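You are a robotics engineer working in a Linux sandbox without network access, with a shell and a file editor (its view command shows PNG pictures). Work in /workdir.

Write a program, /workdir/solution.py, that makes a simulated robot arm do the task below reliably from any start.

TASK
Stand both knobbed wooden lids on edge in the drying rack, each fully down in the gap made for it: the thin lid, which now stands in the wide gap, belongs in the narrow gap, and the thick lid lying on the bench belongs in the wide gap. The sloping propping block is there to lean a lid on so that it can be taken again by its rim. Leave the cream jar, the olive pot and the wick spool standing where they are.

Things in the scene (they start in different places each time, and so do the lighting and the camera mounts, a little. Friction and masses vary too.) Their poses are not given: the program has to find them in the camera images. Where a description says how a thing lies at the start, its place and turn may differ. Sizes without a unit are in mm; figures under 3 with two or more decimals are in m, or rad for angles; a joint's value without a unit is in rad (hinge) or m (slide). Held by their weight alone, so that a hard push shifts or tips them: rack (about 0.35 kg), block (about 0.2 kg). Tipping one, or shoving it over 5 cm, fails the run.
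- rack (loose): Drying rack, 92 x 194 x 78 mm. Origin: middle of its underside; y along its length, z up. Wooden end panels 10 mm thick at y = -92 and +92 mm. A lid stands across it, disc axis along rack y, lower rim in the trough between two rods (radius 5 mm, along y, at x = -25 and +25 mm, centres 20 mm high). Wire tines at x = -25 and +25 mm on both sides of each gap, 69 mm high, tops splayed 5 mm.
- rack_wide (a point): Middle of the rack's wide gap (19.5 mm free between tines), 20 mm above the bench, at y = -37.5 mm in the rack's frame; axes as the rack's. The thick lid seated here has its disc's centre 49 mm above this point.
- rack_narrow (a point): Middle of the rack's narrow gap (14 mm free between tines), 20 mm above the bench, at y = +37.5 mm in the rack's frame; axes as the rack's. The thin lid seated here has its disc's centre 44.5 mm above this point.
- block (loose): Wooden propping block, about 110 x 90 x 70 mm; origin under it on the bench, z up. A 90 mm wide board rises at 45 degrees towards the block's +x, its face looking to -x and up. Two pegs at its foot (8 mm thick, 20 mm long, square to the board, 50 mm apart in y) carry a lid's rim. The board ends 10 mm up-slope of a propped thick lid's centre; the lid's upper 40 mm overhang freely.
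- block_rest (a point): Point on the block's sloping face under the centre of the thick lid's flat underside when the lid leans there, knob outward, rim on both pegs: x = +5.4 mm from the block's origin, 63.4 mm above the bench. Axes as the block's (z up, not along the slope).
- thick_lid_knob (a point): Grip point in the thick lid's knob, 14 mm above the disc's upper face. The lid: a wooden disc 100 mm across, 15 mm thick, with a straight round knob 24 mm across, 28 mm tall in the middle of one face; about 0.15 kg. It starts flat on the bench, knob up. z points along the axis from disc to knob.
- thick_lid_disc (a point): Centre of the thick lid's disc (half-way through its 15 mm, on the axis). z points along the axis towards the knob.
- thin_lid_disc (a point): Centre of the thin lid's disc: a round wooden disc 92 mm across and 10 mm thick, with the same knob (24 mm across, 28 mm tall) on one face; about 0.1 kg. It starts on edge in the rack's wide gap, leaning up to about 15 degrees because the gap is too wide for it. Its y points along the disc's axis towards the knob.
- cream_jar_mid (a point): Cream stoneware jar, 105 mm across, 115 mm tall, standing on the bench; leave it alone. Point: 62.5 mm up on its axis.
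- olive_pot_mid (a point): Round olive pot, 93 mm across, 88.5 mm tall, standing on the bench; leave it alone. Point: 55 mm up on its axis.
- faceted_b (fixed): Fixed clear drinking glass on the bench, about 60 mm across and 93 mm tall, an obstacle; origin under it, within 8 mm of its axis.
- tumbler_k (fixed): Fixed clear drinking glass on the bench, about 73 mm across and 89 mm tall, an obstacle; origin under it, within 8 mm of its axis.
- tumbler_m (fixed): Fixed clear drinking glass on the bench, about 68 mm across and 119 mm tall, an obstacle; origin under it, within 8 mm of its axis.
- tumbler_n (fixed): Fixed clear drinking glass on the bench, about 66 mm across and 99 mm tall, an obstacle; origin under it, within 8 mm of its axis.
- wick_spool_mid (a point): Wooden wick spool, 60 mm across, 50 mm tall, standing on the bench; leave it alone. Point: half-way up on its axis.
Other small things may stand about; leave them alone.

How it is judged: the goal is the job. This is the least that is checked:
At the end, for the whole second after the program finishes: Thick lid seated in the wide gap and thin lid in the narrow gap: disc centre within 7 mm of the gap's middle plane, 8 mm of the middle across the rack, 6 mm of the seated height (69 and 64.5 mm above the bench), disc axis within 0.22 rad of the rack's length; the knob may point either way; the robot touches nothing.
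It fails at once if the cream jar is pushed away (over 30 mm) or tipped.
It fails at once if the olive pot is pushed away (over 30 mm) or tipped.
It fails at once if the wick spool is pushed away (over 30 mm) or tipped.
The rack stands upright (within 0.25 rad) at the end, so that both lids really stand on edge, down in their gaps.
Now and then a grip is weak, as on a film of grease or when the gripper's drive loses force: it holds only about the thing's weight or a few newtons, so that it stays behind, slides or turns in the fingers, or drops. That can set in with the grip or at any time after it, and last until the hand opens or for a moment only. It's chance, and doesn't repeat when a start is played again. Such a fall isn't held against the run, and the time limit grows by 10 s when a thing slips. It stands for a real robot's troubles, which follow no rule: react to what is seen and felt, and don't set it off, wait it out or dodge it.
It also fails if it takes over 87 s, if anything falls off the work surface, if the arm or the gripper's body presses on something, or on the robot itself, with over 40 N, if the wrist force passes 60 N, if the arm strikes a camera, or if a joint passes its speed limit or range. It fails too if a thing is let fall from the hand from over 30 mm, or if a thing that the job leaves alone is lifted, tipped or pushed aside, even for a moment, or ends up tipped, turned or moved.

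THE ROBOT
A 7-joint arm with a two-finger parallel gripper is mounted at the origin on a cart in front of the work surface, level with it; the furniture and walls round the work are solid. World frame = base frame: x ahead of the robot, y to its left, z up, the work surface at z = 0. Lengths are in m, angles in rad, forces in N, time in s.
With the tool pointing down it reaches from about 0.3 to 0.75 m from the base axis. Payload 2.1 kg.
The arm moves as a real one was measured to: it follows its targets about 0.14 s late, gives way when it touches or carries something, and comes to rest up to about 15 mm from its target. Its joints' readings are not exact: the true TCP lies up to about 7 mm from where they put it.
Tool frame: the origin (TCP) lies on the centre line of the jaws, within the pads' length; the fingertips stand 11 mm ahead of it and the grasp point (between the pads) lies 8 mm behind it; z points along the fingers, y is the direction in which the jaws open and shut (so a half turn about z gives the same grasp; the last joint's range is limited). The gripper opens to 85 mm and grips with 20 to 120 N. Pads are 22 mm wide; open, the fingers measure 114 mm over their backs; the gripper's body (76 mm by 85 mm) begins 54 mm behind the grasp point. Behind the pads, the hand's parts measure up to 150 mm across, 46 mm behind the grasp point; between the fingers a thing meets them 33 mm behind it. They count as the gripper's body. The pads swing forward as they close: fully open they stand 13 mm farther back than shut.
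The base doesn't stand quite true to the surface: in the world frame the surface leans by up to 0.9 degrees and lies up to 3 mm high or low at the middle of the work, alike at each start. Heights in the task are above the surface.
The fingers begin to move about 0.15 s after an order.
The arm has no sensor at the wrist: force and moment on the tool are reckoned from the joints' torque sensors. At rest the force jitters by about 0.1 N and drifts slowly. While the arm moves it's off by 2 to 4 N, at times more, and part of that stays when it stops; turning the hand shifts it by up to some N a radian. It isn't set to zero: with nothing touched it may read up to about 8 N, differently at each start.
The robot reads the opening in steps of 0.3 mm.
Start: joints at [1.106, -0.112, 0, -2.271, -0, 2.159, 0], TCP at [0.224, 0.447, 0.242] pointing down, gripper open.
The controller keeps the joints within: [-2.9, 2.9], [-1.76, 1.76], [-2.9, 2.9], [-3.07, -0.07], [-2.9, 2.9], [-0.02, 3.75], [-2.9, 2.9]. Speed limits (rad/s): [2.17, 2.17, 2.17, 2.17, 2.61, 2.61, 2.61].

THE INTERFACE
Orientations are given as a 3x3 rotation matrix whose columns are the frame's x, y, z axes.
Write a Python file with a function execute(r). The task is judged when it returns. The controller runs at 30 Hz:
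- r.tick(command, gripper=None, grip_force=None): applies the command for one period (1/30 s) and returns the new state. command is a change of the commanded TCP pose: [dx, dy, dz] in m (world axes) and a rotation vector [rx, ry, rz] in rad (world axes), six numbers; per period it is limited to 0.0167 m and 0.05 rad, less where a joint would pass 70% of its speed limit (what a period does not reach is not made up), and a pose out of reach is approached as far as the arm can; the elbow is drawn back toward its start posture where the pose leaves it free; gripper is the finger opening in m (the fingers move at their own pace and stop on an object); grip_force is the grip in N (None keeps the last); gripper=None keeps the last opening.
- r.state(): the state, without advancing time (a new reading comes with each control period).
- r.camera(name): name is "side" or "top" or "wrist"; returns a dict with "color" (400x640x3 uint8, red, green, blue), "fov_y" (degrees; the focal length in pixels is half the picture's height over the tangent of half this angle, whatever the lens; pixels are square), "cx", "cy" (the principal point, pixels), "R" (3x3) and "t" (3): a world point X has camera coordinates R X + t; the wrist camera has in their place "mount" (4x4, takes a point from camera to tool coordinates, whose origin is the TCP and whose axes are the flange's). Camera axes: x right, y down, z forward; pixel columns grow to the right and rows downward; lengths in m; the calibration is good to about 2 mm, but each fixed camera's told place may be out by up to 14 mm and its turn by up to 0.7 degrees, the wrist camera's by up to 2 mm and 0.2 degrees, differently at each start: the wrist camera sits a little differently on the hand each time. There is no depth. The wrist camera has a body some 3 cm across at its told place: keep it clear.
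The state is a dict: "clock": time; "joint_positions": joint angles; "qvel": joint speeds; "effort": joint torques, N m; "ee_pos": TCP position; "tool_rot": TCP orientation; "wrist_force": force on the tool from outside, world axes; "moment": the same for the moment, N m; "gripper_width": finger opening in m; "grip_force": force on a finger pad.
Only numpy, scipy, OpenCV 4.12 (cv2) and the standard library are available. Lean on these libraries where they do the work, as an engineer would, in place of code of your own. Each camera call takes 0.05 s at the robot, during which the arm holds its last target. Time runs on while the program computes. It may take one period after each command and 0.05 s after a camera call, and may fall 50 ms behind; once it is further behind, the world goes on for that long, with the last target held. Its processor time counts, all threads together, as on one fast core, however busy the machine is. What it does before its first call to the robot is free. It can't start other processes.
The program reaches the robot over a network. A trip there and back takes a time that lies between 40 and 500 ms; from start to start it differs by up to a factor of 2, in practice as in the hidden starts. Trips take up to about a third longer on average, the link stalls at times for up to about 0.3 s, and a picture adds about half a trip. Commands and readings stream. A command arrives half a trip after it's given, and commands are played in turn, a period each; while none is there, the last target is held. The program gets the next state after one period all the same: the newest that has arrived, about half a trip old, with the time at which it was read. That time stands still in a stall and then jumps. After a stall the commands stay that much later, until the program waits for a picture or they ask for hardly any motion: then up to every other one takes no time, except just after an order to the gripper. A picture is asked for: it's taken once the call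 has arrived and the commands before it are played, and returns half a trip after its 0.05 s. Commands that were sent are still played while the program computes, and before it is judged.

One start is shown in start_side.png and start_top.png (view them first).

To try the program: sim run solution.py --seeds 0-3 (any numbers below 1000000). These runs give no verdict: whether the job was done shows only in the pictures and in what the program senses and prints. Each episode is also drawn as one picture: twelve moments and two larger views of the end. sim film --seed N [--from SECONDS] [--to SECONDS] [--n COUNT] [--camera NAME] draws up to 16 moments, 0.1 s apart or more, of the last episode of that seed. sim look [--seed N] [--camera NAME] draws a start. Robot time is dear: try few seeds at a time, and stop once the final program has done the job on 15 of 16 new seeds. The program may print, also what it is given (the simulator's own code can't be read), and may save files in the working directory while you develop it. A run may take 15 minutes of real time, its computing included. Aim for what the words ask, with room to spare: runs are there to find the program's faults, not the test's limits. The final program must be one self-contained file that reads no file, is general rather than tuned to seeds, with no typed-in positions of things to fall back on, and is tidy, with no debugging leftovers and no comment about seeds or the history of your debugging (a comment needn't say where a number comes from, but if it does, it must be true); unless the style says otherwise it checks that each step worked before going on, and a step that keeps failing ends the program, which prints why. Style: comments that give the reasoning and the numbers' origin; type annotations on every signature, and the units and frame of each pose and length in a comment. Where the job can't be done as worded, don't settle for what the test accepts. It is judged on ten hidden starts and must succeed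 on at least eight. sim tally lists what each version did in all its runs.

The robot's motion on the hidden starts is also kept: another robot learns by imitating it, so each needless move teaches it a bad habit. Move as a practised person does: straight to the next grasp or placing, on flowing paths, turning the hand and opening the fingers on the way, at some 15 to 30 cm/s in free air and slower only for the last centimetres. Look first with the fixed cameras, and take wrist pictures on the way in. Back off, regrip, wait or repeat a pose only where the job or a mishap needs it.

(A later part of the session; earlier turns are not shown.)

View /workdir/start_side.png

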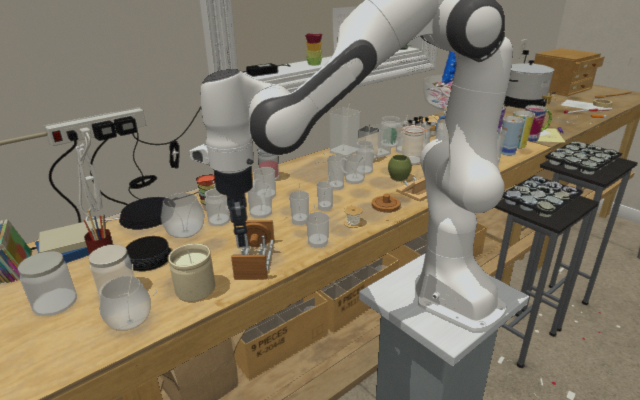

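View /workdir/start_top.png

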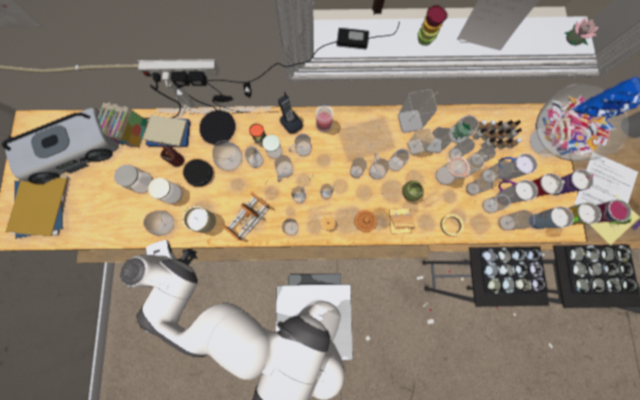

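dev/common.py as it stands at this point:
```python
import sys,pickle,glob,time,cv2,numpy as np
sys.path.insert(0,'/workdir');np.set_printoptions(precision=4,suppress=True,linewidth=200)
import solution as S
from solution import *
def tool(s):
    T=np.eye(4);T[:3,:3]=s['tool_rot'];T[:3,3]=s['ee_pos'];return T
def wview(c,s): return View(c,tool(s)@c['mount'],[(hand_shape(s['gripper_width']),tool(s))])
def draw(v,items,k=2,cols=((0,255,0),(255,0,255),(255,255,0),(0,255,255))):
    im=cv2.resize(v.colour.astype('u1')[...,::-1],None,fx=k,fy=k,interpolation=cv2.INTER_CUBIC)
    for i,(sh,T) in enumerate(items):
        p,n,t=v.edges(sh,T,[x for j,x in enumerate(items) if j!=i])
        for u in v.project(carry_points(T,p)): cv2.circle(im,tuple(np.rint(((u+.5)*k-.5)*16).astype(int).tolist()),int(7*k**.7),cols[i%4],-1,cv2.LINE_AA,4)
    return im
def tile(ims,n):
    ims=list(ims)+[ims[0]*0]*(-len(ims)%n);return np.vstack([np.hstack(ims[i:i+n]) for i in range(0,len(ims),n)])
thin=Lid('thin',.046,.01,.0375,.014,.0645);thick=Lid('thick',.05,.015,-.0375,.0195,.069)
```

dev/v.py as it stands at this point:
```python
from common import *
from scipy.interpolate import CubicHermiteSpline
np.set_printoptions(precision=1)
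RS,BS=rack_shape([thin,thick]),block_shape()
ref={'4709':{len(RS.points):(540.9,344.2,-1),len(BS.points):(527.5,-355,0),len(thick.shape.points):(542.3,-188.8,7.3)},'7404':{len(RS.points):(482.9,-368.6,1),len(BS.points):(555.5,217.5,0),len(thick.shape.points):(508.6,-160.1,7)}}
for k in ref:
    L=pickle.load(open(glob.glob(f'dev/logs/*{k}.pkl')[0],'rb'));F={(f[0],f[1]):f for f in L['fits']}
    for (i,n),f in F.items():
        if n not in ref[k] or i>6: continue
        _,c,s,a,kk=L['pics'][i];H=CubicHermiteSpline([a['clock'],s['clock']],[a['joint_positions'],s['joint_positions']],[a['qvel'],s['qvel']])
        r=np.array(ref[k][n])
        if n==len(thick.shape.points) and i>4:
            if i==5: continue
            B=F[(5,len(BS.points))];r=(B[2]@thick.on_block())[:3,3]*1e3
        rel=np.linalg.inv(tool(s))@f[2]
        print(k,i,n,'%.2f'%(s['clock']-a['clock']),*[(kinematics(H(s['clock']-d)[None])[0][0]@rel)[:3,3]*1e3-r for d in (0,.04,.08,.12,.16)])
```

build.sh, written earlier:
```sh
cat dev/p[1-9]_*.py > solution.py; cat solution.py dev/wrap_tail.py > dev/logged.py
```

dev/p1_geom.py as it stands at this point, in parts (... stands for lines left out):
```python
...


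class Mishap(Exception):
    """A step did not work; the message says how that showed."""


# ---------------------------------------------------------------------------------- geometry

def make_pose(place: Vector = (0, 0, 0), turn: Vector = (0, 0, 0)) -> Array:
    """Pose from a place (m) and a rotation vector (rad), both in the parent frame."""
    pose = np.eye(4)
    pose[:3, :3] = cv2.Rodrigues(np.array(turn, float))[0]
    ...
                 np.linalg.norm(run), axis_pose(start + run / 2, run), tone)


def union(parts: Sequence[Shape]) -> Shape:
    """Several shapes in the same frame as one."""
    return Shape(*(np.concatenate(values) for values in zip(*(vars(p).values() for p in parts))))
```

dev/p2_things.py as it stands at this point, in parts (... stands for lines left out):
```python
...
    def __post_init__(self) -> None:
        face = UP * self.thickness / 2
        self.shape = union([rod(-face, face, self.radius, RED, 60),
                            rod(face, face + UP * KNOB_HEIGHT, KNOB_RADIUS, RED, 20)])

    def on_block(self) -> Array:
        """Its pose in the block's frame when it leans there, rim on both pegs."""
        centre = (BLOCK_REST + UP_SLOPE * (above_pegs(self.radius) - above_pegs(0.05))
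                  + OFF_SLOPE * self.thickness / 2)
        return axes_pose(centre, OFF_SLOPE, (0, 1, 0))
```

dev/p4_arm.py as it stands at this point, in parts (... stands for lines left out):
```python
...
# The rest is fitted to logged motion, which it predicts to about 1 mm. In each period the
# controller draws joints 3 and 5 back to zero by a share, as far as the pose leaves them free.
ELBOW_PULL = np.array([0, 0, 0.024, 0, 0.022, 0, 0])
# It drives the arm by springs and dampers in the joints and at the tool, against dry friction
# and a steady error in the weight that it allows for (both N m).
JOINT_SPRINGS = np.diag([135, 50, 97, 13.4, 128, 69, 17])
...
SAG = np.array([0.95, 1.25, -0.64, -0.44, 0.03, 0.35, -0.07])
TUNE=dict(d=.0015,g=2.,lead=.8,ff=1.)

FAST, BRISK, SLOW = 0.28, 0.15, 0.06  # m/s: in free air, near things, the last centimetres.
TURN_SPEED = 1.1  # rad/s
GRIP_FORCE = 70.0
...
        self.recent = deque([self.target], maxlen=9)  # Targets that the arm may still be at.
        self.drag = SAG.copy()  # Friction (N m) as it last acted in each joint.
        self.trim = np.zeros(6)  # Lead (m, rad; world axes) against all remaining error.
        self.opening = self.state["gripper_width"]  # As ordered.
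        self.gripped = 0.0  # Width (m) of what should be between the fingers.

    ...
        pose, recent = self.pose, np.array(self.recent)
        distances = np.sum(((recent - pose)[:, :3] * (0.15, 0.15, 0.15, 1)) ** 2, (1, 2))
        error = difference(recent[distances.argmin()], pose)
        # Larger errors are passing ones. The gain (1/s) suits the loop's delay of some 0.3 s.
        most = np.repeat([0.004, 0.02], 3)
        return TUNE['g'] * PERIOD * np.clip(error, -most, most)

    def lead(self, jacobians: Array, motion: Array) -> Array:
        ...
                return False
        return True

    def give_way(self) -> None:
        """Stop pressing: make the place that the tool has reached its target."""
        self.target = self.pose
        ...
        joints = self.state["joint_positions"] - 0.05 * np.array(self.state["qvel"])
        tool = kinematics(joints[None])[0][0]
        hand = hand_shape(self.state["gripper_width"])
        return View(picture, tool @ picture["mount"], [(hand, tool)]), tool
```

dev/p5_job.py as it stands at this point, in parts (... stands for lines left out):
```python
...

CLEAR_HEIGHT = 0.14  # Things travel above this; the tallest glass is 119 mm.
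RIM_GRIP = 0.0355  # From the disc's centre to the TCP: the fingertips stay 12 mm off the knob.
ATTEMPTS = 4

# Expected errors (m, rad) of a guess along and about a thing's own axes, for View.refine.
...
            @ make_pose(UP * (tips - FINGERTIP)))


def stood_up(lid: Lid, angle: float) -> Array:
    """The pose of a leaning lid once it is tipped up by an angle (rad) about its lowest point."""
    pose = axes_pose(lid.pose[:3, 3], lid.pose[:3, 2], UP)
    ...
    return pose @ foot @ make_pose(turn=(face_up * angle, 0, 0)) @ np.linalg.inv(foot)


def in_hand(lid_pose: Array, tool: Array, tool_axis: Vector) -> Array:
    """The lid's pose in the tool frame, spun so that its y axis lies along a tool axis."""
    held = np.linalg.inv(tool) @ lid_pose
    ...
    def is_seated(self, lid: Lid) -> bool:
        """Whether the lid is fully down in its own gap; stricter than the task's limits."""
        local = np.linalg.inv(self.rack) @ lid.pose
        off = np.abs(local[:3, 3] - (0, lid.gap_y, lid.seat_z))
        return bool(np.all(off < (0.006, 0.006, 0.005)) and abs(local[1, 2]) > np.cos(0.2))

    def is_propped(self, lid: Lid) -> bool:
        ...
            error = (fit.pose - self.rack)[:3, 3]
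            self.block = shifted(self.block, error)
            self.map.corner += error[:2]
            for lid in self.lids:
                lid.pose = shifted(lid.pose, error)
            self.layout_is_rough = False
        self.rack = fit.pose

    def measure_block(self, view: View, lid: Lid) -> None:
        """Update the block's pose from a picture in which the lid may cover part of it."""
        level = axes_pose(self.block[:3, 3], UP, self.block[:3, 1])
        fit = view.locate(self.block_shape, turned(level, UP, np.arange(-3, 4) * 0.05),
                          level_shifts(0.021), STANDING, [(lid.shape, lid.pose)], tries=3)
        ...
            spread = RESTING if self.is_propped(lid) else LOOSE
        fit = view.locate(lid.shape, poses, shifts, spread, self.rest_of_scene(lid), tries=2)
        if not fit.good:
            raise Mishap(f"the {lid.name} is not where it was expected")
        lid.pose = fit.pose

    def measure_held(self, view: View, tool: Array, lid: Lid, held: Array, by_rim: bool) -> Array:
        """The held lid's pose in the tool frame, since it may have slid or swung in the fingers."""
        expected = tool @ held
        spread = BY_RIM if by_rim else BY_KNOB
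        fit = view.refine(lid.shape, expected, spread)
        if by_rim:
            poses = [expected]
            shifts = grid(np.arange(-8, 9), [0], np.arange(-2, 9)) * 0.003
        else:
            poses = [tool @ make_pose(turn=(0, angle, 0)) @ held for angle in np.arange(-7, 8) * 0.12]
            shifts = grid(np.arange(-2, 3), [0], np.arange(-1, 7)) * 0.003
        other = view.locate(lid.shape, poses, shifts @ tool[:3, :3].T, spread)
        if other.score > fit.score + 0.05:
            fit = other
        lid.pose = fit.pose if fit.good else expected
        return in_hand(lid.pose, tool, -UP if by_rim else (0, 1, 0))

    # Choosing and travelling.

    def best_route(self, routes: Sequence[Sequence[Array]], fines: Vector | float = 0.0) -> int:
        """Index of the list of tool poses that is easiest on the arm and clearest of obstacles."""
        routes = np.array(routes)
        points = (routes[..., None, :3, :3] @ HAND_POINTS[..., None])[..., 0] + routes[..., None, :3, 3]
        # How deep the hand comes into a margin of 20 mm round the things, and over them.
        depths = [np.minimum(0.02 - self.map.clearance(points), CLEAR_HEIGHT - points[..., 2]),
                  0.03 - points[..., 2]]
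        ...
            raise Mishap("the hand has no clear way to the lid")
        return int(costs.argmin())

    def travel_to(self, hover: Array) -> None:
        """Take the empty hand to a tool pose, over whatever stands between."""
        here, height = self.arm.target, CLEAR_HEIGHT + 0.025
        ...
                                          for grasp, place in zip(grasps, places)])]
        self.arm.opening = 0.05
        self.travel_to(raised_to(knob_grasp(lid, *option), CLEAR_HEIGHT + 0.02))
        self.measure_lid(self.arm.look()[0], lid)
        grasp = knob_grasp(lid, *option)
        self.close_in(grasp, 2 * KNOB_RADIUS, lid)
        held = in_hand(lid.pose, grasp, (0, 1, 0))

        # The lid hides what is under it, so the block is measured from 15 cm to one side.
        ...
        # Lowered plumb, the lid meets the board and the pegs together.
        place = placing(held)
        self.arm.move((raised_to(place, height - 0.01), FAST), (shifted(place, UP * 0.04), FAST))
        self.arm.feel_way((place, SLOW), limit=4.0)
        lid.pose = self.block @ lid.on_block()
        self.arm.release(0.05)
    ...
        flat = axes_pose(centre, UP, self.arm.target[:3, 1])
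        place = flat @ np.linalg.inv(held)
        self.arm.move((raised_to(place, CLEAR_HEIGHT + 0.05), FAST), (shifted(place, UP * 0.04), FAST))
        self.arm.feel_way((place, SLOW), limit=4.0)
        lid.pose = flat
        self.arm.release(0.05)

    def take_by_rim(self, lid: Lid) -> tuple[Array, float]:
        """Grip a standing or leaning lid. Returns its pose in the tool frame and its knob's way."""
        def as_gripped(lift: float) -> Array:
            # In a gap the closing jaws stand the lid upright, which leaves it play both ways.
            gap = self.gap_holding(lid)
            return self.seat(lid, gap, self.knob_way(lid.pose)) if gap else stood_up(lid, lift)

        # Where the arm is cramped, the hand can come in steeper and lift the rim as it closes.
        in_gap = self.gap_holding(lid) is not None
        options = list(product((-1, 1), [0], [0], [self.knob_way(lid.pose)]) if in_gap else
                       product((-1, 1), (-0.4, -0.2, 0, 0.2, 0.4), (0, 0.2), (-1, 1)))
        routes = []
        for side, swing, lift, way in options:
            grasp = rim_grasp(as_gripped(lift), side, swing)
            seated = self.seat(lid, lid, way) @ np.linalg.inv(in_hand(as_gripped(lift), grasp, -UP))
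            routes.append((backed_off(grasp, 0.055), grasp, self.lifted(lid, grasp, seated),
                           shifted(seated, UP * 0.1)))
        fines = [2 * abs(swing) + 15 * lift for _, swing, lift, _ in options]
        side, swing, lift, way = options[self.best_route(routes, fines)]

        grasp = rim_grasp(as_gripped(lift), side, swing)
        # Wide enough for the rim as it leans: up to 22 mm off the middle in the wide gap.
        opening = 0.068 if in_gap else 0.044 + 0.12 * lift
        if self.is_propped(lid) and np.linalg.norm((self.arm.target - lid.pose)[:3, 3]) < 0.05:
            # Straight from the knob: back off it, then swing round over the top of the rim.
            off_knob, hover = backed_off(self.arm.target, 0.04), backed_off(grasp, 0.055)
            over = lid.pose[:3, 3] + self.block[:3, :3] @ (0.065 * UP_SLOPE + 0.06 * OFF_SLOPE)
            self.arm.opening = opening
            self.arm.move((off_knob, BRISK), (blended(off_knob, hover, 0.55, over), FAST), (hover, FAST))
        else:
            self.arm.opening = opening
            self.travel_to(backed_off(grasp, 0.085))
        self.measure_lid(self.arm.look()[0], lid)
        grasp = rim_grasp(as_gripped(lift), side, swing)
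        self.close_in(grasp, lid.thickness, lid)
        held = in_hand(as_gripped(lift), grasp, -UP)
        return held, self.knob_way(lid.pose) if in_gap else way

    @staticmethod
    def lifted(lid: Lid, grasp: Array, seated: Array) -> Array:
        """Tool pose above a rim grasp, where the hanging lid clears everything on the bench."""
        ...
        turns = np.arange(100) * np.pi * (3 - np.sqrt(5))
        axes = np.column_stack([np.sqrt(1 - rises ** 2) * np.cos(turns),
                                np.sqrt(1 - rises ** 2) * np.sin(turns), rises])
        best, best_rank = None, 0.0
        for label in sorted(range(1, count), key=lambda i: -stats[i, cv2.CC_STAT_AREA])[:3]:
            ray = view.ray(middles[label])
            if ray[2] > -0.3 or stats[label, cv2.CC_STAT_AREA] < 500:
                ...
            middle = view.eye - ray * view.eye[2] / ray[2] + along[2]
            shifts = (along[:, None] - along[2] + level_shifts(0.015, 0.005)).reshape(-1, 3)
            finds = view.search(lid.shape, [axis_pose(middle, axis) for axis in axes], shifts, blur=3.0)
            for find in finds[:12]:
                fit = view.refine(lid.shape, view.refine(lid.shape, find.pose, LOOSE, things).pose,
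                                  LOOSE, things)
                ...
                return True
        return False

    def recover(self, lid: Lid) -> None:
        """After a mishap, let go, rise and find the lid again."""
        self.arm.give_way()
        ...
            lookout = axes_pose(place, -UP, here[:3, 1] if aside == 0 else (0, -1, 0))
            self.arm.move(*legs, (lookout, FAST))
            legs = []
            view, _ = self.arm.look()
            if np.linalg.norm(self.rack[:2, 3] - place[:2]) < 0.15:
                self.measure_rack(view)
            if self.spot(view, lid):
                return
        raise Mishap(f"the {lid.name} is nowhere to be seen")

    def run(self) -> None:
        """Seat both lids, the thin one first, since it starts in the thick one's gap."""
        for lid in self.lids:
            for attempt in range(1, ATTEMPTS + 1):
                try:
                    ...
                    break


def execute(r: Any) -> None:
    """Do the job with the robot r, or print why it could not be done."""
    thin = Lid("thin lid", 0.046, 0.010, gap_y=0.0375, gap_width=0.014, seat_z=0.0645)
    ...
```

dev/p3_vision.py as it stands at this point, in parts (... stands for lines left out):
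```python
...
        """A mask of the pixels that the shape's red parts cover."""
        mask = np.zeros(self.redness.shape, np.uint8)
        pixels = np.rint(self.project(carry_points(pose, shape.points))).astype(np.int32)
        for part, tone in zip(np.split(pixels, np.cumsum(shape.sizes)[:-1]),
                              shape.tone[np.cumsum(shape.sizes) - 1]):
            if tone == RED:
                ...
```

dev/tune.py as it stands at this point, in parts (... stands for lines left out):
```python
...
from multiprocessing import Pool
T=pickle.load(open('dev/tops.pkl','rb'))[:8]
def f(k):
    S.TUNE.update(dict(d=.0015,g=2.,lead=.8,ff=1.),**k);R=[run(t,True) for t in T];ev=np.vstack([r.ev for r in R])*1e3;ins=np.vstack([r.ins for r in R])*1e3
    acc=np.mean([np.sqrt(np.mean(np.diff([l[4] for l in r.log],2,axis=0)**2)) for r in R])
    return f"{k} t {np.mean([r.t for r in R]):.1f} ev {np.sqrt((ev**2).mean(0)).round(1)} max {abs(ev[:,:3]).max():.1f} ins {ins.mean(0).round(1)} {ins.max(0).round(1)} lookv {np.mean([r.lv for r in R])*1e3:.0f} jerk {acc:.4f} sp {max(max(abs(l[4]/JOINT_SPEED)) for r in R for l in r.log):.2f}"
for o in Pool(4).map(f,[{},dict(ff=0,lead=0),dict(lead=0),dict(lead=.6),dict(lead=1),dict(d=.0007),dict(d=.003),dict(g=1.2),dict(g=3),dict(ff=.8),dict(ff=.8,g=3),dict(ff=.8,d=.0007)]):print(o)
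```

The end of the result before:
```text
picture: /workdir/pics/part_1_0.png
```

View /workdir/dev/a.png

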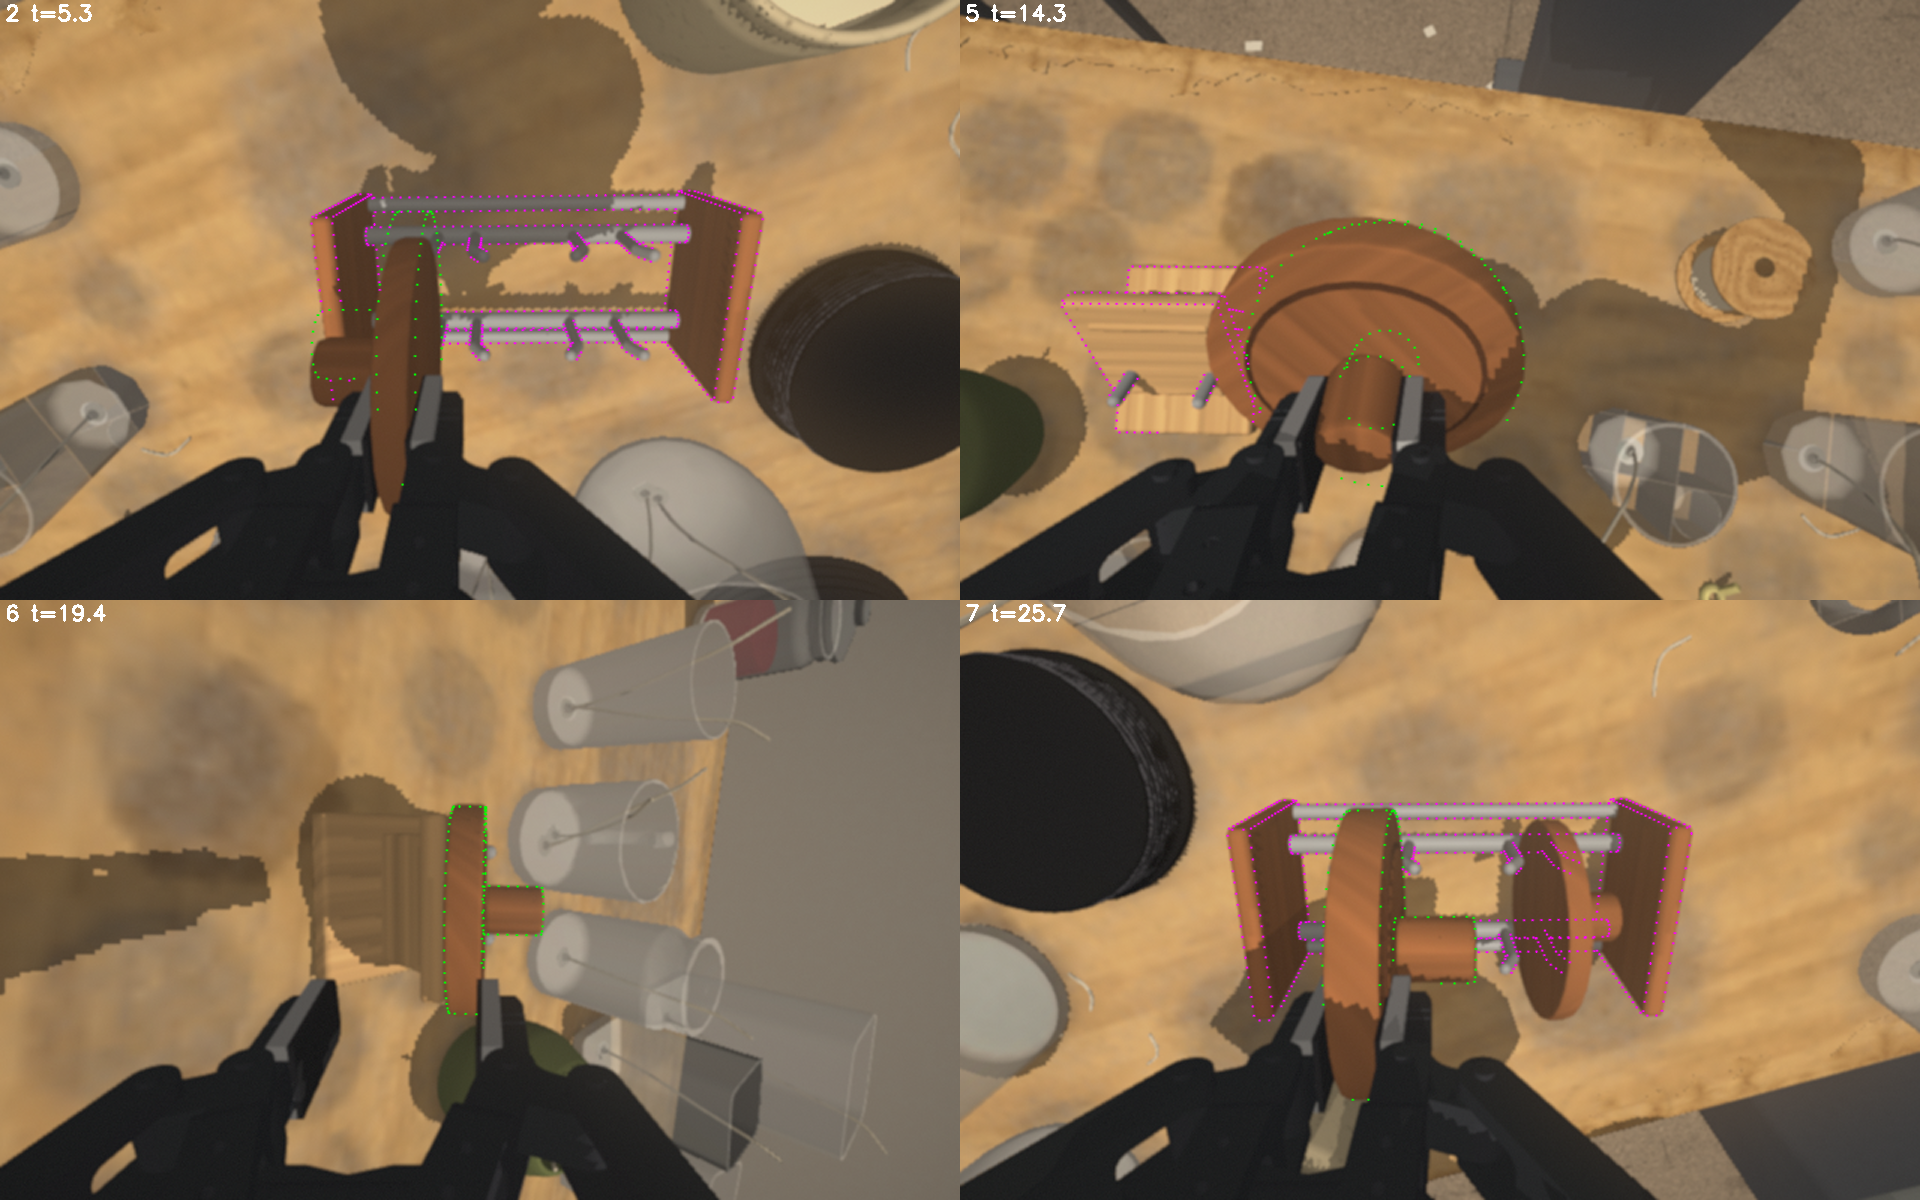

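View /workdir/pics/part_1_0.png

```bash
cd /workdir; cat > dev/v.py <<'EOF'
from common import *
np.set_printoptions(precision=1)
BS=block_shape();ims=[]
for k in ('4709','7404'):
    L=pickle.load(open(glob.glob(f'dev/logs/*{k}.pkl')[0],'rb'));F={(f[0],f[1]):f for f in L['fits']}
    _,c,s,a,kk=L['pics'][6];v=wview(c,s);B=F[(5,512)][2];lid=F[(6,460)][2];st=np.arange(-5,6)*.003
    f=v.locate(BS,turned(B,UP,[-.05,0,.05]),grid(st,st,st),STANDING,[(thick.shape,lid)],3)
    print(f.score,f.count,(f.pose-B)[:3,3]*1e3,(np.linalg.inv(f.pose@thick.on_block())@lid)[:3,3]*1e3);ims.append(draw(v,[(BS,f.pose),(thick.shape,lid)],1.5))
# ring radius
for k,i,lid in (('4709',4,thick),('7404',5,thick)):
    L=pickle.load(open(glob.glob(f'dev/logs/*{k}.pkl')[0],'rb'));F={(f[0],f[1]):f for f in L['fits']};_,c,s,a,kk=L['pics'][i];v=wview(c,s);T=F[(i,460)][2]
    a=np.linspace(0,6.28,90);print([(r,int(np.median(cv2.remap(v.colour[...,0],v.project(carry_points(T,np.c_[r*1e-3*np.cos(a),r*1e-3*np.sin(a),a*0+.0075]))[None].astype('f'),None,1)))) for r in np.arange(33,41,.5).tolist()])
D=[d for d in pickle.load(open('dev/fits.pkl','rb')) if d[0]=='rack'][1];v=wview(*D[1:3]);T=v.refine(thin.shape,D[3]@axis_pose((-.001,-.0327,.0627),(.01,.95,-.313)),RESTING,[(rack_shape([thin,thick]),D[3])]).pose
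print([(r,int(np.median(cv2.remap(v.colour[...,0],v.project(carry_points(T,np.c_[r*1e-3*np.cos(a),r*1e-3*np.sin(a),a*0+.005]))[None].astype('f'),None,1)))) for r in np.arange(30,38,.5).tolist()])
cv2.imwrite('dev/a.png',tile(ims,2))
EOF
python3 dev/v.py
```

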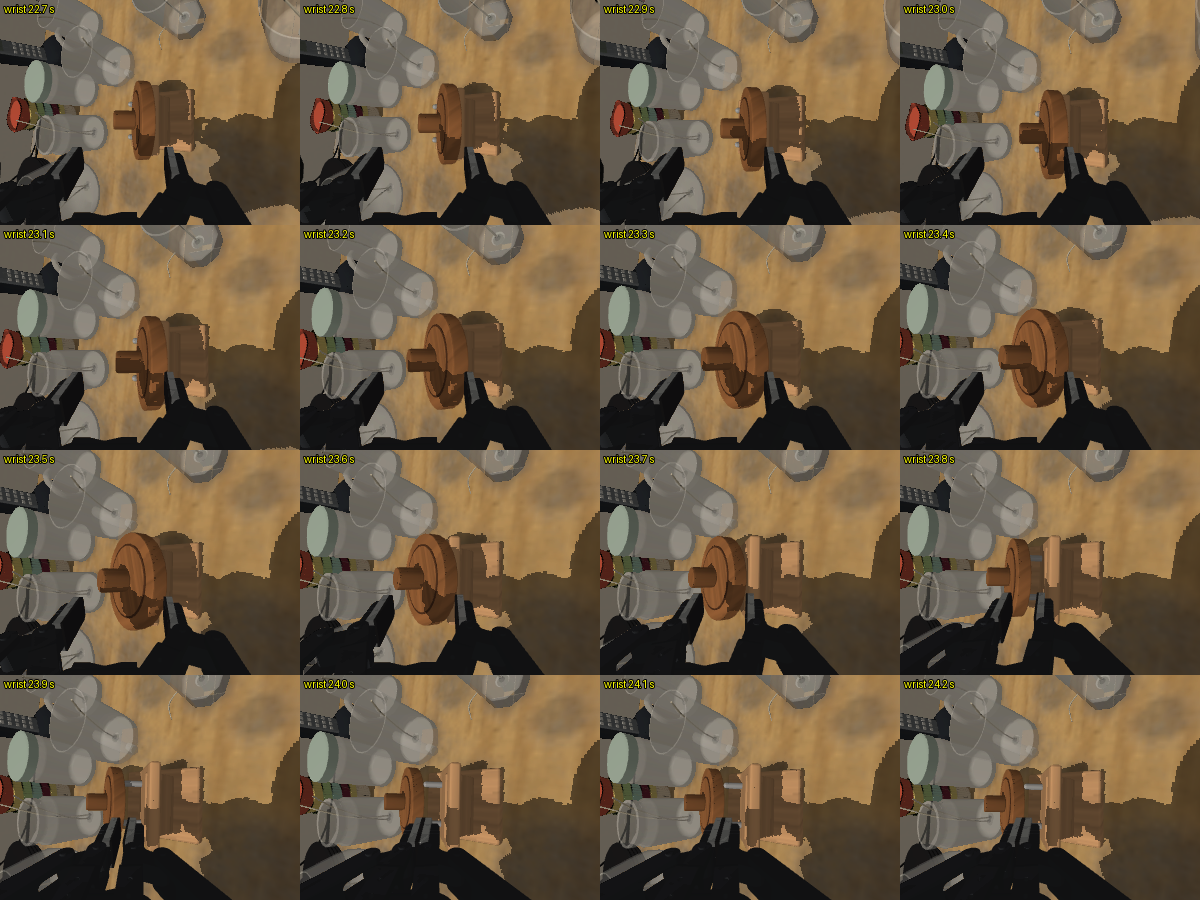

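```text
0.6105164421159167 129 [ 0.6 -2.5  7.2] [-3.1  0.6  3.6]
0.7472927455824835 108 [ 5.3 -0.8  7.3] [-4.6 -0.4  2.9]
[(33.0, 155), (33.5, 155), (34.0, 155), (34.5, 154), (35.0, 152), (35.5, 147), (36.0, 140), (36.5, 128), (37.0, 114), (37.5, 107), (38.0, 111), (38.5, 117), (39.0, 128), (39.5, 142), (40.0, 149), (40.5, 152)]
[(33.0, 77), (33.5, 77), (34.0, 77), (34.5, 77), (35.0, 76), (35.5, 74), (36.0, 70), (36.5, 64), (37.0, 52), (37.5, 52), (38.0, 54), (38.5, 61), (39.0, 69), (39.5, 74), (40.0, 76), (40.5, 76)]
[(30.0, 73), (30.5, 73), (31.0, 72), (31.5, 71), (32.0, 69), (32.5, 66), (33.0, 66), (33.5, 67), (34.0, 68), (34.5, 70), (35.0, 72), (35.5, 73), (36.0, 74), (36.5, 74), (37.0, 75), (37.5, 75)]
```

```bash
cd /workdir; python3 - <<'EOF'
def sub(s,a,b):
    assert s.count(a)==1,(a,s.count(a)); return s.replace(a,b)
s=open('dev/p1_geom.py').read()
s=sub(s,'''def union(''','''def marking(radius: float, height: float) -> Shape:
    """A circle (m) drawn on an upward face. It has no body, so it goes last in a union."""
    angles = np.arange(30) * 2 * np.pi / 30
    outward = np.column_stack([np.cos(angles), np.sin(angles), np.zeros(30)])
    none = np.zeros(0, int)
    return Shape(radius * outward + UP * height, np.cross(UP, outward), np.tile(UP, (30, 2, 1)),
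                 np.ones(30, bool), np.full(30, PLAIN), np.zeros((0, 4)), none, none)


def union(''')
s=sub(s,'''    """A step did not work; the message says how that showed."""
''','''    """A step did not work; the message says how that showed."""

    def __init__(self, message: str, missing: Lid | None = None) -> None:
        """missing is the lid that has to be looked for, if it isn't the one being handled."""
        super().__init__(message)
        self.missing = missing
''')
open('dev/p1_geom.py','w').write(s)

s=open('dev/p2_things.py').read()
s=sub(s,'''RED, 20)])
''','''RED, 20)])
        # The knob's side has a dark groove (measured), which tells the two faces apart.
        self.grooved = union([self.shape, *(marking(self.radius - inset, self.thickness / 2)
                                            for inset in (0.0113, 0.0141))])
''')
open('dev/p2_things.py','w').write(s)

s=open('dev/p4_arm.py').read()
a=s.index("# It drives the arm by");b=s.index("FAST, BRISK")
s=s[:a]+'''# It pulls the arm along by springs in the joints (N m/rad) and at the tool (N/m, N m/rad),
# against dry friction (N m), and with a steady error in the weight it allows for (N m).
JOINT_SPRINGS = np.diag([135, 50, 97, 13.4, 128, 69, 17])
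TOOL_SPRINGS = np.repeat([330, 21], 3)
FRICTION = np.array([2.55, 1.5, 1.05, 0.97, 2.9, 1.15, 0.6])
SAG = np.array([0.95, 1.25, -0.64, -0.44, 0.03, 0.35, -0.07])
TUNE=dict(d=.001,g=2.5,ff=.9,n=12,v=.15)

'''+s[b:]
a=s.index("        dampers =");b=s.index("    def tick(")
s=s[:a]+'''        # A little too small a lead is made up by the trim; too large a one would overshoot.
        return jacobian @ np.linalg.solve(springs, TUNE['ff'] * (self.drag - SAG))

'''+s[b:]
s=sub(s,"maxlen=9)","maxlen=TUNE['n'])")
s=sub(s,'''        # Larger errors are passing ones. The gain (1/s) suits the loop's delay of some 0.3 s.
        most = np.repeat([0.004, 0.02], 3)
        return TUNE['g'] * PERIOD * np.clip(error, -most, most)''','''        # The gain (1/s) suits the loop's delay of some 0.3 s. It fades in fast motion, and the
        # error is capped, since what goes astray there comes right by itself.
        speed = np.linalg.norm(difference(recent[-1], recent[0]) * np.repeat([1, 0.2], 3)) / (len(recent) * PERIOD)
        most = np.repeat([0.005, 0.02], 3)
        return TUNE['g'] / (1 + (speed / TUNE['v']) ** 2) * PERIOD * np.clip(error, -most, most)''')
s=sub(s,'''        self.opening = self.state''','''        self.camera_error = 0.0  # How far (m, tool y) the told place of the camera is out.
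        self.opening = self.state''')
s=sub(s,'''View(picture, tool @ picture["mount"], [''','''View(picture, tool @ shifted(picture["mount"], (0, -self.camera_error, 0)), [''')
s=sub(s,'''    def give_way(''','''    def lower_onto(self, place: Array) -> None:
        """Lower a held thing gently to a tool pose, or until it really rests on something."""
        for _ in range(2):  # A stop well short of the place may be the reading's noise.
            if self.feel_way((place, SLOW), limit=4.0) or (self.pose - place)[2, 3] < 0.008:
                return

    def give_way(''')
open('dev/p4_arm.py','w').write(s)

s=open('dev/p5_job.py').read()
a=s.index("def stood_up(");b=s.index("def in_hand(");s=s[:a]+s[b:]
a=s.index("    def take_by_rim");b=s.index("    @staticmethod")
s=s[:a]+'''    def take_by_rim(self, lid: Lid) -> tuple[Array, float]:
        """Grip a standing or leaning lid by its rim.

        Returns its pose in the tool frame, and which way (+-1, rack y) its knob is to point.
        """
        def as_gripped() -> Array:
            # In a gap the closing jaws stand the lid upright, which leaves it play both ways.
            gap = self.gap_holding(lid)
            return self.seat(lid, gap, self.knob_way(lid.pose)) if gap else lid.pose

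        in_gap = self.gap_holding(lid) is not None
        options = list(product((-1, 1), [0], [self.knob_way(lid.pose)]) if in_gap else
                       product((-1, 1), (-0.4, -0.2, 0, 0.2, 0.4), (-1, 1)))
        routes = []
        for side, swing, way in options:
            grasp = rim_grasp(as_gripped(), side, swing)
            seated = self.seat(lid, lid, way) @ np.linalg.inv(in_hand(as_gripped(), grasp, -UP))
            routes.append((backed_off(grasp, 0.055), grasp, self.lifted(lid, grasp, seated),
                           shifted(seated, UP * 0.1)))
        # A grasp off the top of the rim brings the fingers nearer to the block's board.
        side, swing, way = options[self.best_route(routes, [2 * abs(o[1]) for o in options])]

        grasp = rim_grasp(as_gripped(), side, swing)
        # In the wide gap the thin lid's rim leans up to 25 mm from the middle.
        self.arm.opening = 0.068 if in_gap else 0.05
        if self.is_propped(lid) and np.linalg.norm((self.arm.target - lid.pose)[:3, 3]) < 0.05:
            # Straight from the knob: back off it, then swing round over the top of the rim.
            off_knob, hover = backed_off(self.arm.target, 0.04), backed_off(grasp, 0.055)
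            over = lid.pose[:3, 3] + self.block[:3, :3] @ (0.065 * UP_SLOPE + 0.06 * OFF_SLOPE)
            self.arm.move((off_knob, BRISK), (blended(off_knob, hover, 0.55, over), FAST), (hover, FAST))
        else:
            self.travel_to(backed_off(grasp, 0.085))
        self.measure_lid(self.arm.look()[0], lid)
        grasp = rim_grasp(as_gripped(), side, swing)
        self.close_in(grasp, lid.thickness, lid)
        return in_hand(as_gripped(), grasp, -UP), self.knob_way(lid.pose) if in_gap else way

'''+s[b:]
a=s.index("        expected = tool @ held");b=s.index("    # Choosing and")
s=s[:a]+'''        if by_rim:
            poses, across, along = [tool @ held], np.arange(-12, 13), np.arange(-5, 13)
        else:
            poses = [tool @ make_pose(turn=(0, angle, 0)) @ held for angle in np.arange(-7, 8) * 0.12]
            across, along = np.arange(-3, 4), np.arange(-2, 8)
        shifts = 0.002 * grid(across, (-1, 0, 1), along) @ tool[:3, :3].T
        spread = BY_RIM if by_rim else BY_KNOB
        fit = view.locate(lid.shape, poses, shifts, spread, tries=2)
        # Seen nearly edge-on, many poses match about as well; a slip must match clearly better.
        unmoved = view.locate(lid.shape, [tool @ held], 0.001 * grid(*[np.arange(-3, 4)] * 3), spread)
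        if unmoved.score > fit.score - 0.05:
            fit = unmoved
        lid.pose = fit.pose if fit.good else tool @ held
        held = in_hand(lid.pose, tool, -UP if by_rim else (0, 1, 0))
        if by_rim and fit.good:  # The pads centre the disc, so what remains is the camera's error.
            self.arm.camera_error += held[1, 3]
        return held

'''+s[b:]
s=sub(s,'''            self.layout_is_rough = False
        self.rack = fit.pose
''','''            self.layout_is_rough = False
        else:
            for lid in filter(self.gap_holding, self.lids):
                lid.pose = fit.pose @ np.linalg.inv(self.rack) @ lid.pose
        self.rack = fit.pose
''')
s=sub(s,'''        off = np.abs(local[:3, 3] - (0, lid.gap_y, lid.seat_z))
        return bool(np.all(off < (0.006, 0.006, 0.005)) and abs(local[1, 2]) > np.cos(0.2))''','''        x, y, z = local[:3, 3] - (0, lid.gap_y, lid.seat_z)
        # It can't be too low, but a lid seen edge-on is measured about 2 mm low.
        return abs(x) < 0.006 and abs(y) < 0.006 and -0.008 < z < 0.004 and abs(local[1, 2]) > np.cos(0.2)''')
s=sub(s,'''is not where it was expected")''','''is not where it was expected", lid)''')
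s=s.replace("self.arm.feel_way((place, SLOW), limit=4.0)","self.arm.lower_onto(shifted(place, -UP * 0.001))")
s=sub(s,'''        self.measure_lid(self.arm.look()[0], lid)
        if not self.is_seated(lid):
            raise Mishap(f"the {lid.name} is not seated")
''','''        view, _ = self.arm.look()
        for other in list(filter(self.is_seated, self.lids)):
            self.measure_lid(view, other)
            if not self.is_seated(other):
                raise Mishap(f"the {other.name} is not seated", other)
''')
a=s.index("            for find in finds[:12]:");b=s.index("    def recover(")
s=s[:a]+'''            fits = []
            for find, flip in product(finds[:10], (0, np.pi)):
                guess = view.refine(lid.grooved, find.pose @ make_pose(turn=(flip, 0, 0)), LOOSE, things)
                fits.append(view.refine(lid.grooved, guess.pose, LOOSE, things))
            # The best pose matches the most edges, and also accounts for the red patch.
            shares = [np.mean(view.silhouette(lid.shape, fit.pose)[labels == label]) for fit in fits]
            ranks = [(fit.score - 0.35) * fit.count * share ** 3 for fit, share in zip(fits, shares)]
            self.dbg=sorted(zip(ranks,shares,fits),key=lambda x:-x[0])
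            if fits and fits[np.argmax(ranks)].good and shares[np.argmax(ranks)] > 0.75:
                lid.pose = fits[np.argmax(ranks)].pose
                return True
        return False

'''+s[b:]
s=sub(s,"        best, best_rank = None, 0.0\n","")
a=s.index("        for lid in self.lids:\n            for attempt");b=s.index("def execute")
s=s[:a]+'''        mishaps = 0
        while waiting := [lid for lid in self.lids if not self.is_seated(lid)]:
            try:
                self.stow(waiting[0])
            except Mishap as mishap:
                mishaps += 1
                # With a lid still in the fingers, letting go could drop it.
                if self.arm.gripped or mishaps > MOST_MISHAPS:
                    raise
                print(f"Mishap at {self.arm.state['clock']:.1f} s: {mishap}.")
                self.recover(mishap.missing or waiting[0])


'''+s[b:]
s=sub(s,"ATTEMPTS = 4","MOST_MISHAPS = 4  # There would hardly be time to mend more.")
a=s.index("        # How deep the hand comes");b=s.index("    def travel_to")
s=s[:a]+'''        heights = points[..., 2]
        # How deep the hand comes into a margin of 20 mm round the things and over them.
        depths = [np.minimum(0.02 - self.map.clearance(points), CLEAR_HEIGHT - heights), 0.04 - heights]
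        strikes = heights < 0.015
        for pose, half_size, top in ((self.rack, (0.046, 0.097), 0.078), (self.block, (0.055, 0.045), 0.065)):
            outside = (np.abs(carry_points(np.linalg.inv(pose), points)[..., :2]) - half_size).max(-1)
            # The rack's lids stand 40 mm above it.
            depths.append(np.minimum(0.02 - outside, top + (0.045 if pose is self.rack else 0.01) - heights))
            strikes |= (outside < 0) & (heights < top)
        intrusion = np.max(depths, 0).clip(0).max(2).sum(1)
        costs = route_costs(self.arm.joints, routes) + 350 * intrusion + fines + 100 * strikes.any((1, 2))
        self.costs=costs,intrusion
        if costs.min() > 50:  # Ordinary routes cost 5 to 25.
            raise Mishap("the hand has no clear way to the lid")
        return int(costs.argmin())

'''+s[b:]
open('dev/p5_job.py','w').write(s)
s=open('dev/p3_vision.py').read()
s=sub(s,"np.cumsum(shape.sizes)[:-1]),","np.cumsum(shape.sizes)),")
open('dev/p3_vision.py','w').write(s)
s=open('dev/tune.py').read()
s=s.replace("dict(d=.0015,g=2.,lead=.8,ff=1.)","dict(d=.001,g=2.5,ff=.9,n=12,v=.15)");s=s[:s.index("for o in Pool")]+"for o in Pool(4).map(f,[{},dict(v=9),dict(v=.08),dict(n=8),dict(n=16),dict(g=3.5),dict(ff=1),dict(ff=.8)]):print(o)\n"
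open('dev/tune.py','w').write(s)
EOF
sh dev/build.sh; export OMP_NUM_THREADS=1; python3 dev/tune.py
cat > dev/tspot.py <<'EOF'
from common import *
import types
np.set_printoptions(precision=2)
RS,BS=rack_shape([thin,thick]),block_shape();ims=[]
def job(L,i):
    j=Job.__new__(Job);j.lids=(thin,thick);j.rack_shape,j.block_shape=RS,BS;j.arm=types.SimpleNamespace(camera_error=0)
    last=lambda n:([f[2] for f in L['fits'] if f[1]==n and f[0]<=i] or [make_pose((9,9,0))])[-1]
    j.rack,j.block,thin.pose,thick.pose=(last(len(s.points)) for s in (RS,BS,thin.shape,thick.shape));return j
for a in sys.argv[1:]:
    k,i,w=a.split(':');i=int(i);lid=thin if w=='n' else thick
    L=pickle.load(open(glob.glob(f'dev/logs/*{k}.pkl')[0],'rb'));j=job(L,i);v=wview(*L['pics'][i][1:3]);t=time.process_time();j.dbg=[];ok=j.spot(v,lid)
    print(a,ok,round(time.process_time()-t,2))
    for r,s,f in j.dbg[:20:3]:print('  %.1f %.2f %.2f %d'%(r,s,f.score,f.count),f.pose[:3,3]*1e3,f.pose[:3,2])
    im=draw(v,[(lid.grooved,lid.pose)],3);ims.append(cv2.getRectSubPix(im,(640,560),tuple(v.project(lid.pose[:3,3])*3)) if ok else cv2.resize(im,(640,560)))
cv2.imwrite('dev/a.png',tile(ims,3))
EOF
python3 dev/tspot.py 7404:7:k 7404:9:k 7404:1:n 7404:4:k 4709:8:k 4709:6:k
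```

View /workdir/dev/a.png

```text
{} t 28.7 ev [1.2 1.2 1.8 2.2 2.4 1.9] max 4.5 ins [0.6 1. ] [1.1 2. ] lookv 15 jerk 0.0178 sp 0.61
{'v': 9} t 28.7 ev [1.4 1.2 1.7 2.1 2.5 1.9] max 4.6 ins [1.1 1.2] [2.6 2. ] lookv 15 jerk 0.0193 sp 0.61
{'v': 0.08} t 28.6 ev [0.9 1.  1.9 2.1 2.1 2. ] max 4.3 ins [0.6 0.9] [1.1 1.9] lookv 14 jerk 0.0178 sp 0.61
{'n': 8} t 28.7 ev [1.1 1.2 1.8 2.1 2.4 1.9] max 4.6 ins [0.7 1. ] [1.1 2. ] lookv 17 jerk 0.0177 sp 0.61
{'n': 16} t 28.7 ev [1.2 1.2 1.7 2.2 2.5 2. ] max 4.8 ins [0.6 0.9] [1.1 1.9] lookv 14 jerk 0.0178 sp 0.61
{'g': 3.5} t 28.7 ev [1.3 1.2 2.4 1.9 2.1 1.7] max 6.0 ins [1.4 1.3] [2.4 2.2] lookv 16 jerk 0.0180 sp 0.61
{'ff': 1} t 28.7 ev [1.1 1.1 1.7 1.9 2.4 1.6] max 4.4 ins [0.8 1. ] [1.4 2.3] lookv 16 jerk 0.0180 sp 0.62
{'ff': 0.8} t 28.7 ev [1.3 1.1 2.1 2.3 2.3 2.1] max 5.2 ins [0.6 0.9] [1.2 1.4] lookv 15 jerk 0.0177 sp 0.61
7404:7:k True 0.49
  76.3 1.00 0.76 187 [647.15 233.49  29.34] [0.51 0.07 0.86]
  56.3 1.00 0.95 93 [647.28 233.69  28.54] [-0.5  -0.06 -0.86]
  39.4 1.00 0.58 172 [642.46 231.57  29.49] [-0.88 -0.37  0.29]
  36.8 1.00 0.82 78 [642.94 232.02  27.97] [ 0.88  0.37 -0.3 ]
  23.5 1.00 0.47 192 [647.85 233.91  28.81] [ 0.2  -0.04  0.98]
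  13.1 1.00 0.54 71 [642.08 233.39  22.81] [ 0.77  0.19 -0.62]
  5.8 0.98 0.46 59 [638.86 231.91  13.19] [ 0.41  0.12 -0.9 ]
7404:9:k True 0.48
  65.4 1.00 0.70 186 [646.32 224.82  15.3 ] [0.16 0.03 0.99]
  56.8 1.00 0.68 173 [646.31 224.95   9.3 ] [-0.02 -0.04  1.  ]
  50.2 1.00 0.66 161 [646.69 225.51   7.37] [-0.04 -0.09  1.  ]
  42.9 1.00 0.97 69 [645.2  224.58  12.53] [-0.05  0.05 -1.  ]
  42.9 1.00 0.97 69 [645.19 224.53  12.77] [-0.05  0.05 -1.  ]
  39.1 1.00 0.62 146 [645.01 225.18   9.48] [-0.27 -0.31  0.91]
  34.8 1.00 0.58 154 [645.07 224.65  12.52] [-0.49 -0.3   0.82]
7404:1:n True 0.51
  74.6 1.00 0.74 189 [ 517.37 -176.79   33.22] [-0.01  0.    1.  ]
  49.7 1.00 0.61 190 [ 517.41 -176.67   30.06] [ 0.01 -0.1   0.99]
  40.5 1.00 0.81 88 [ 517.98 -178.12   30.29] [-0.28  0.81 -0.52]
  39.6 1.00 0.80 87 [ 517.46 -176.78   29.48] [-0.02  0.12 -0.99]
  28.5 1.00 0.50 189 [ 517.8  -177.76   29.82] [ 0.27 -0.8   0.53]
  19.6 0.95 0.47 184 [ 511.57 -166.76   12.35] [ 0.19 -0.28  0.94]
  13.6 1.00 0.42 188 [ 517.55 -175.03   25.61] [ 0.3  -0.77  0.56]
7404:4:k False 0.6
  3.5 1.00 0.39 94 [ 497.23 -178.74   -7.43] [-0.46 -0.88  0.12]
  -1.5 1.00 0.33 88 [ 528.19 -140.61   57.77] [-0.73 -0.62 -0.28]
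  -4.0 0.98 0.30 92 [ 508.45 -157.29   25.61] [ 0.2  -0.97 -0.13]
  -8.3 0.99 0.21 60 [ 515.56 -169.7    32.19] [-0.33 -0.35 -0.88]
  -10.4 0.91 0.27 181 [ 509.05 -163.71   18.76] [-0.31  0.94  0.16]
  -15.4 1.00 0.26 177 [ 509.82 -150.2    49.98] [0.91 0.42 0.07]
  -16.9 0.99 0.25 180 [ 497.21 -151.01   48.14] [-0.58  0.48  0.66]
4709:8:k True 0.75
  80.3 1.00 0.83 169 [550.15 392.76  59.54] [-0.32 -0.95  0.01]
  20.7 0.78 0.74 110 [549.69 393.16  60.49] [0.32 0.95 0.01]
  4.9 0.94 0.38 172 [551.24 389.76  67.21] [0.37 0.85 0.37]
  1.0 0.68 0.38 97 [541.54 407.3   54.28] [-1.    0.06  0.05]
  -0.1 0.72 0.35 104 [543.67 396.63  27.75] [ 0.37  0.93 -0.07]
  -0.9 0.71 0.33 140 [537.13 389.54   6.7 ] [-0.24 -0.94  0.23]
  -3.4 0.66 0.28 163 [542.6  406.54  59.82] [ 1.   -0.06 -0.05]
4709:6:k True 0.68
  78.7 1.00 0.90 143 [ 530.74 -355.9    75.1 ] [0.67 0.1  0.73]
  3.5 0.85 0.42 85 [ 531.48 -355.2    82.93] [-0.57 -0.06 -0.82]
  2.0 0.84 0.40 68 [ 589.26 -377.05   38.19] [-0.08  0.03 -1.  ]
  0.2 0.71 0.35 142 [ 595.27 -380.79   32.41] [-0.88  0.24 -0.41]
  -0.8 0.83 0.34 145 [ 588.36 -377.67   39.75] [ 0.09 -0.06  0.99]
  -2.3 0.75 0.27 70 [ 595.47 -362.77   32.74] [-0.31 -0.23 -0.92]
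  -6.4 0.77 0.24 126 [ 578.17 -356.61   40.79] [-0.83 -0.49 -0.26]
```

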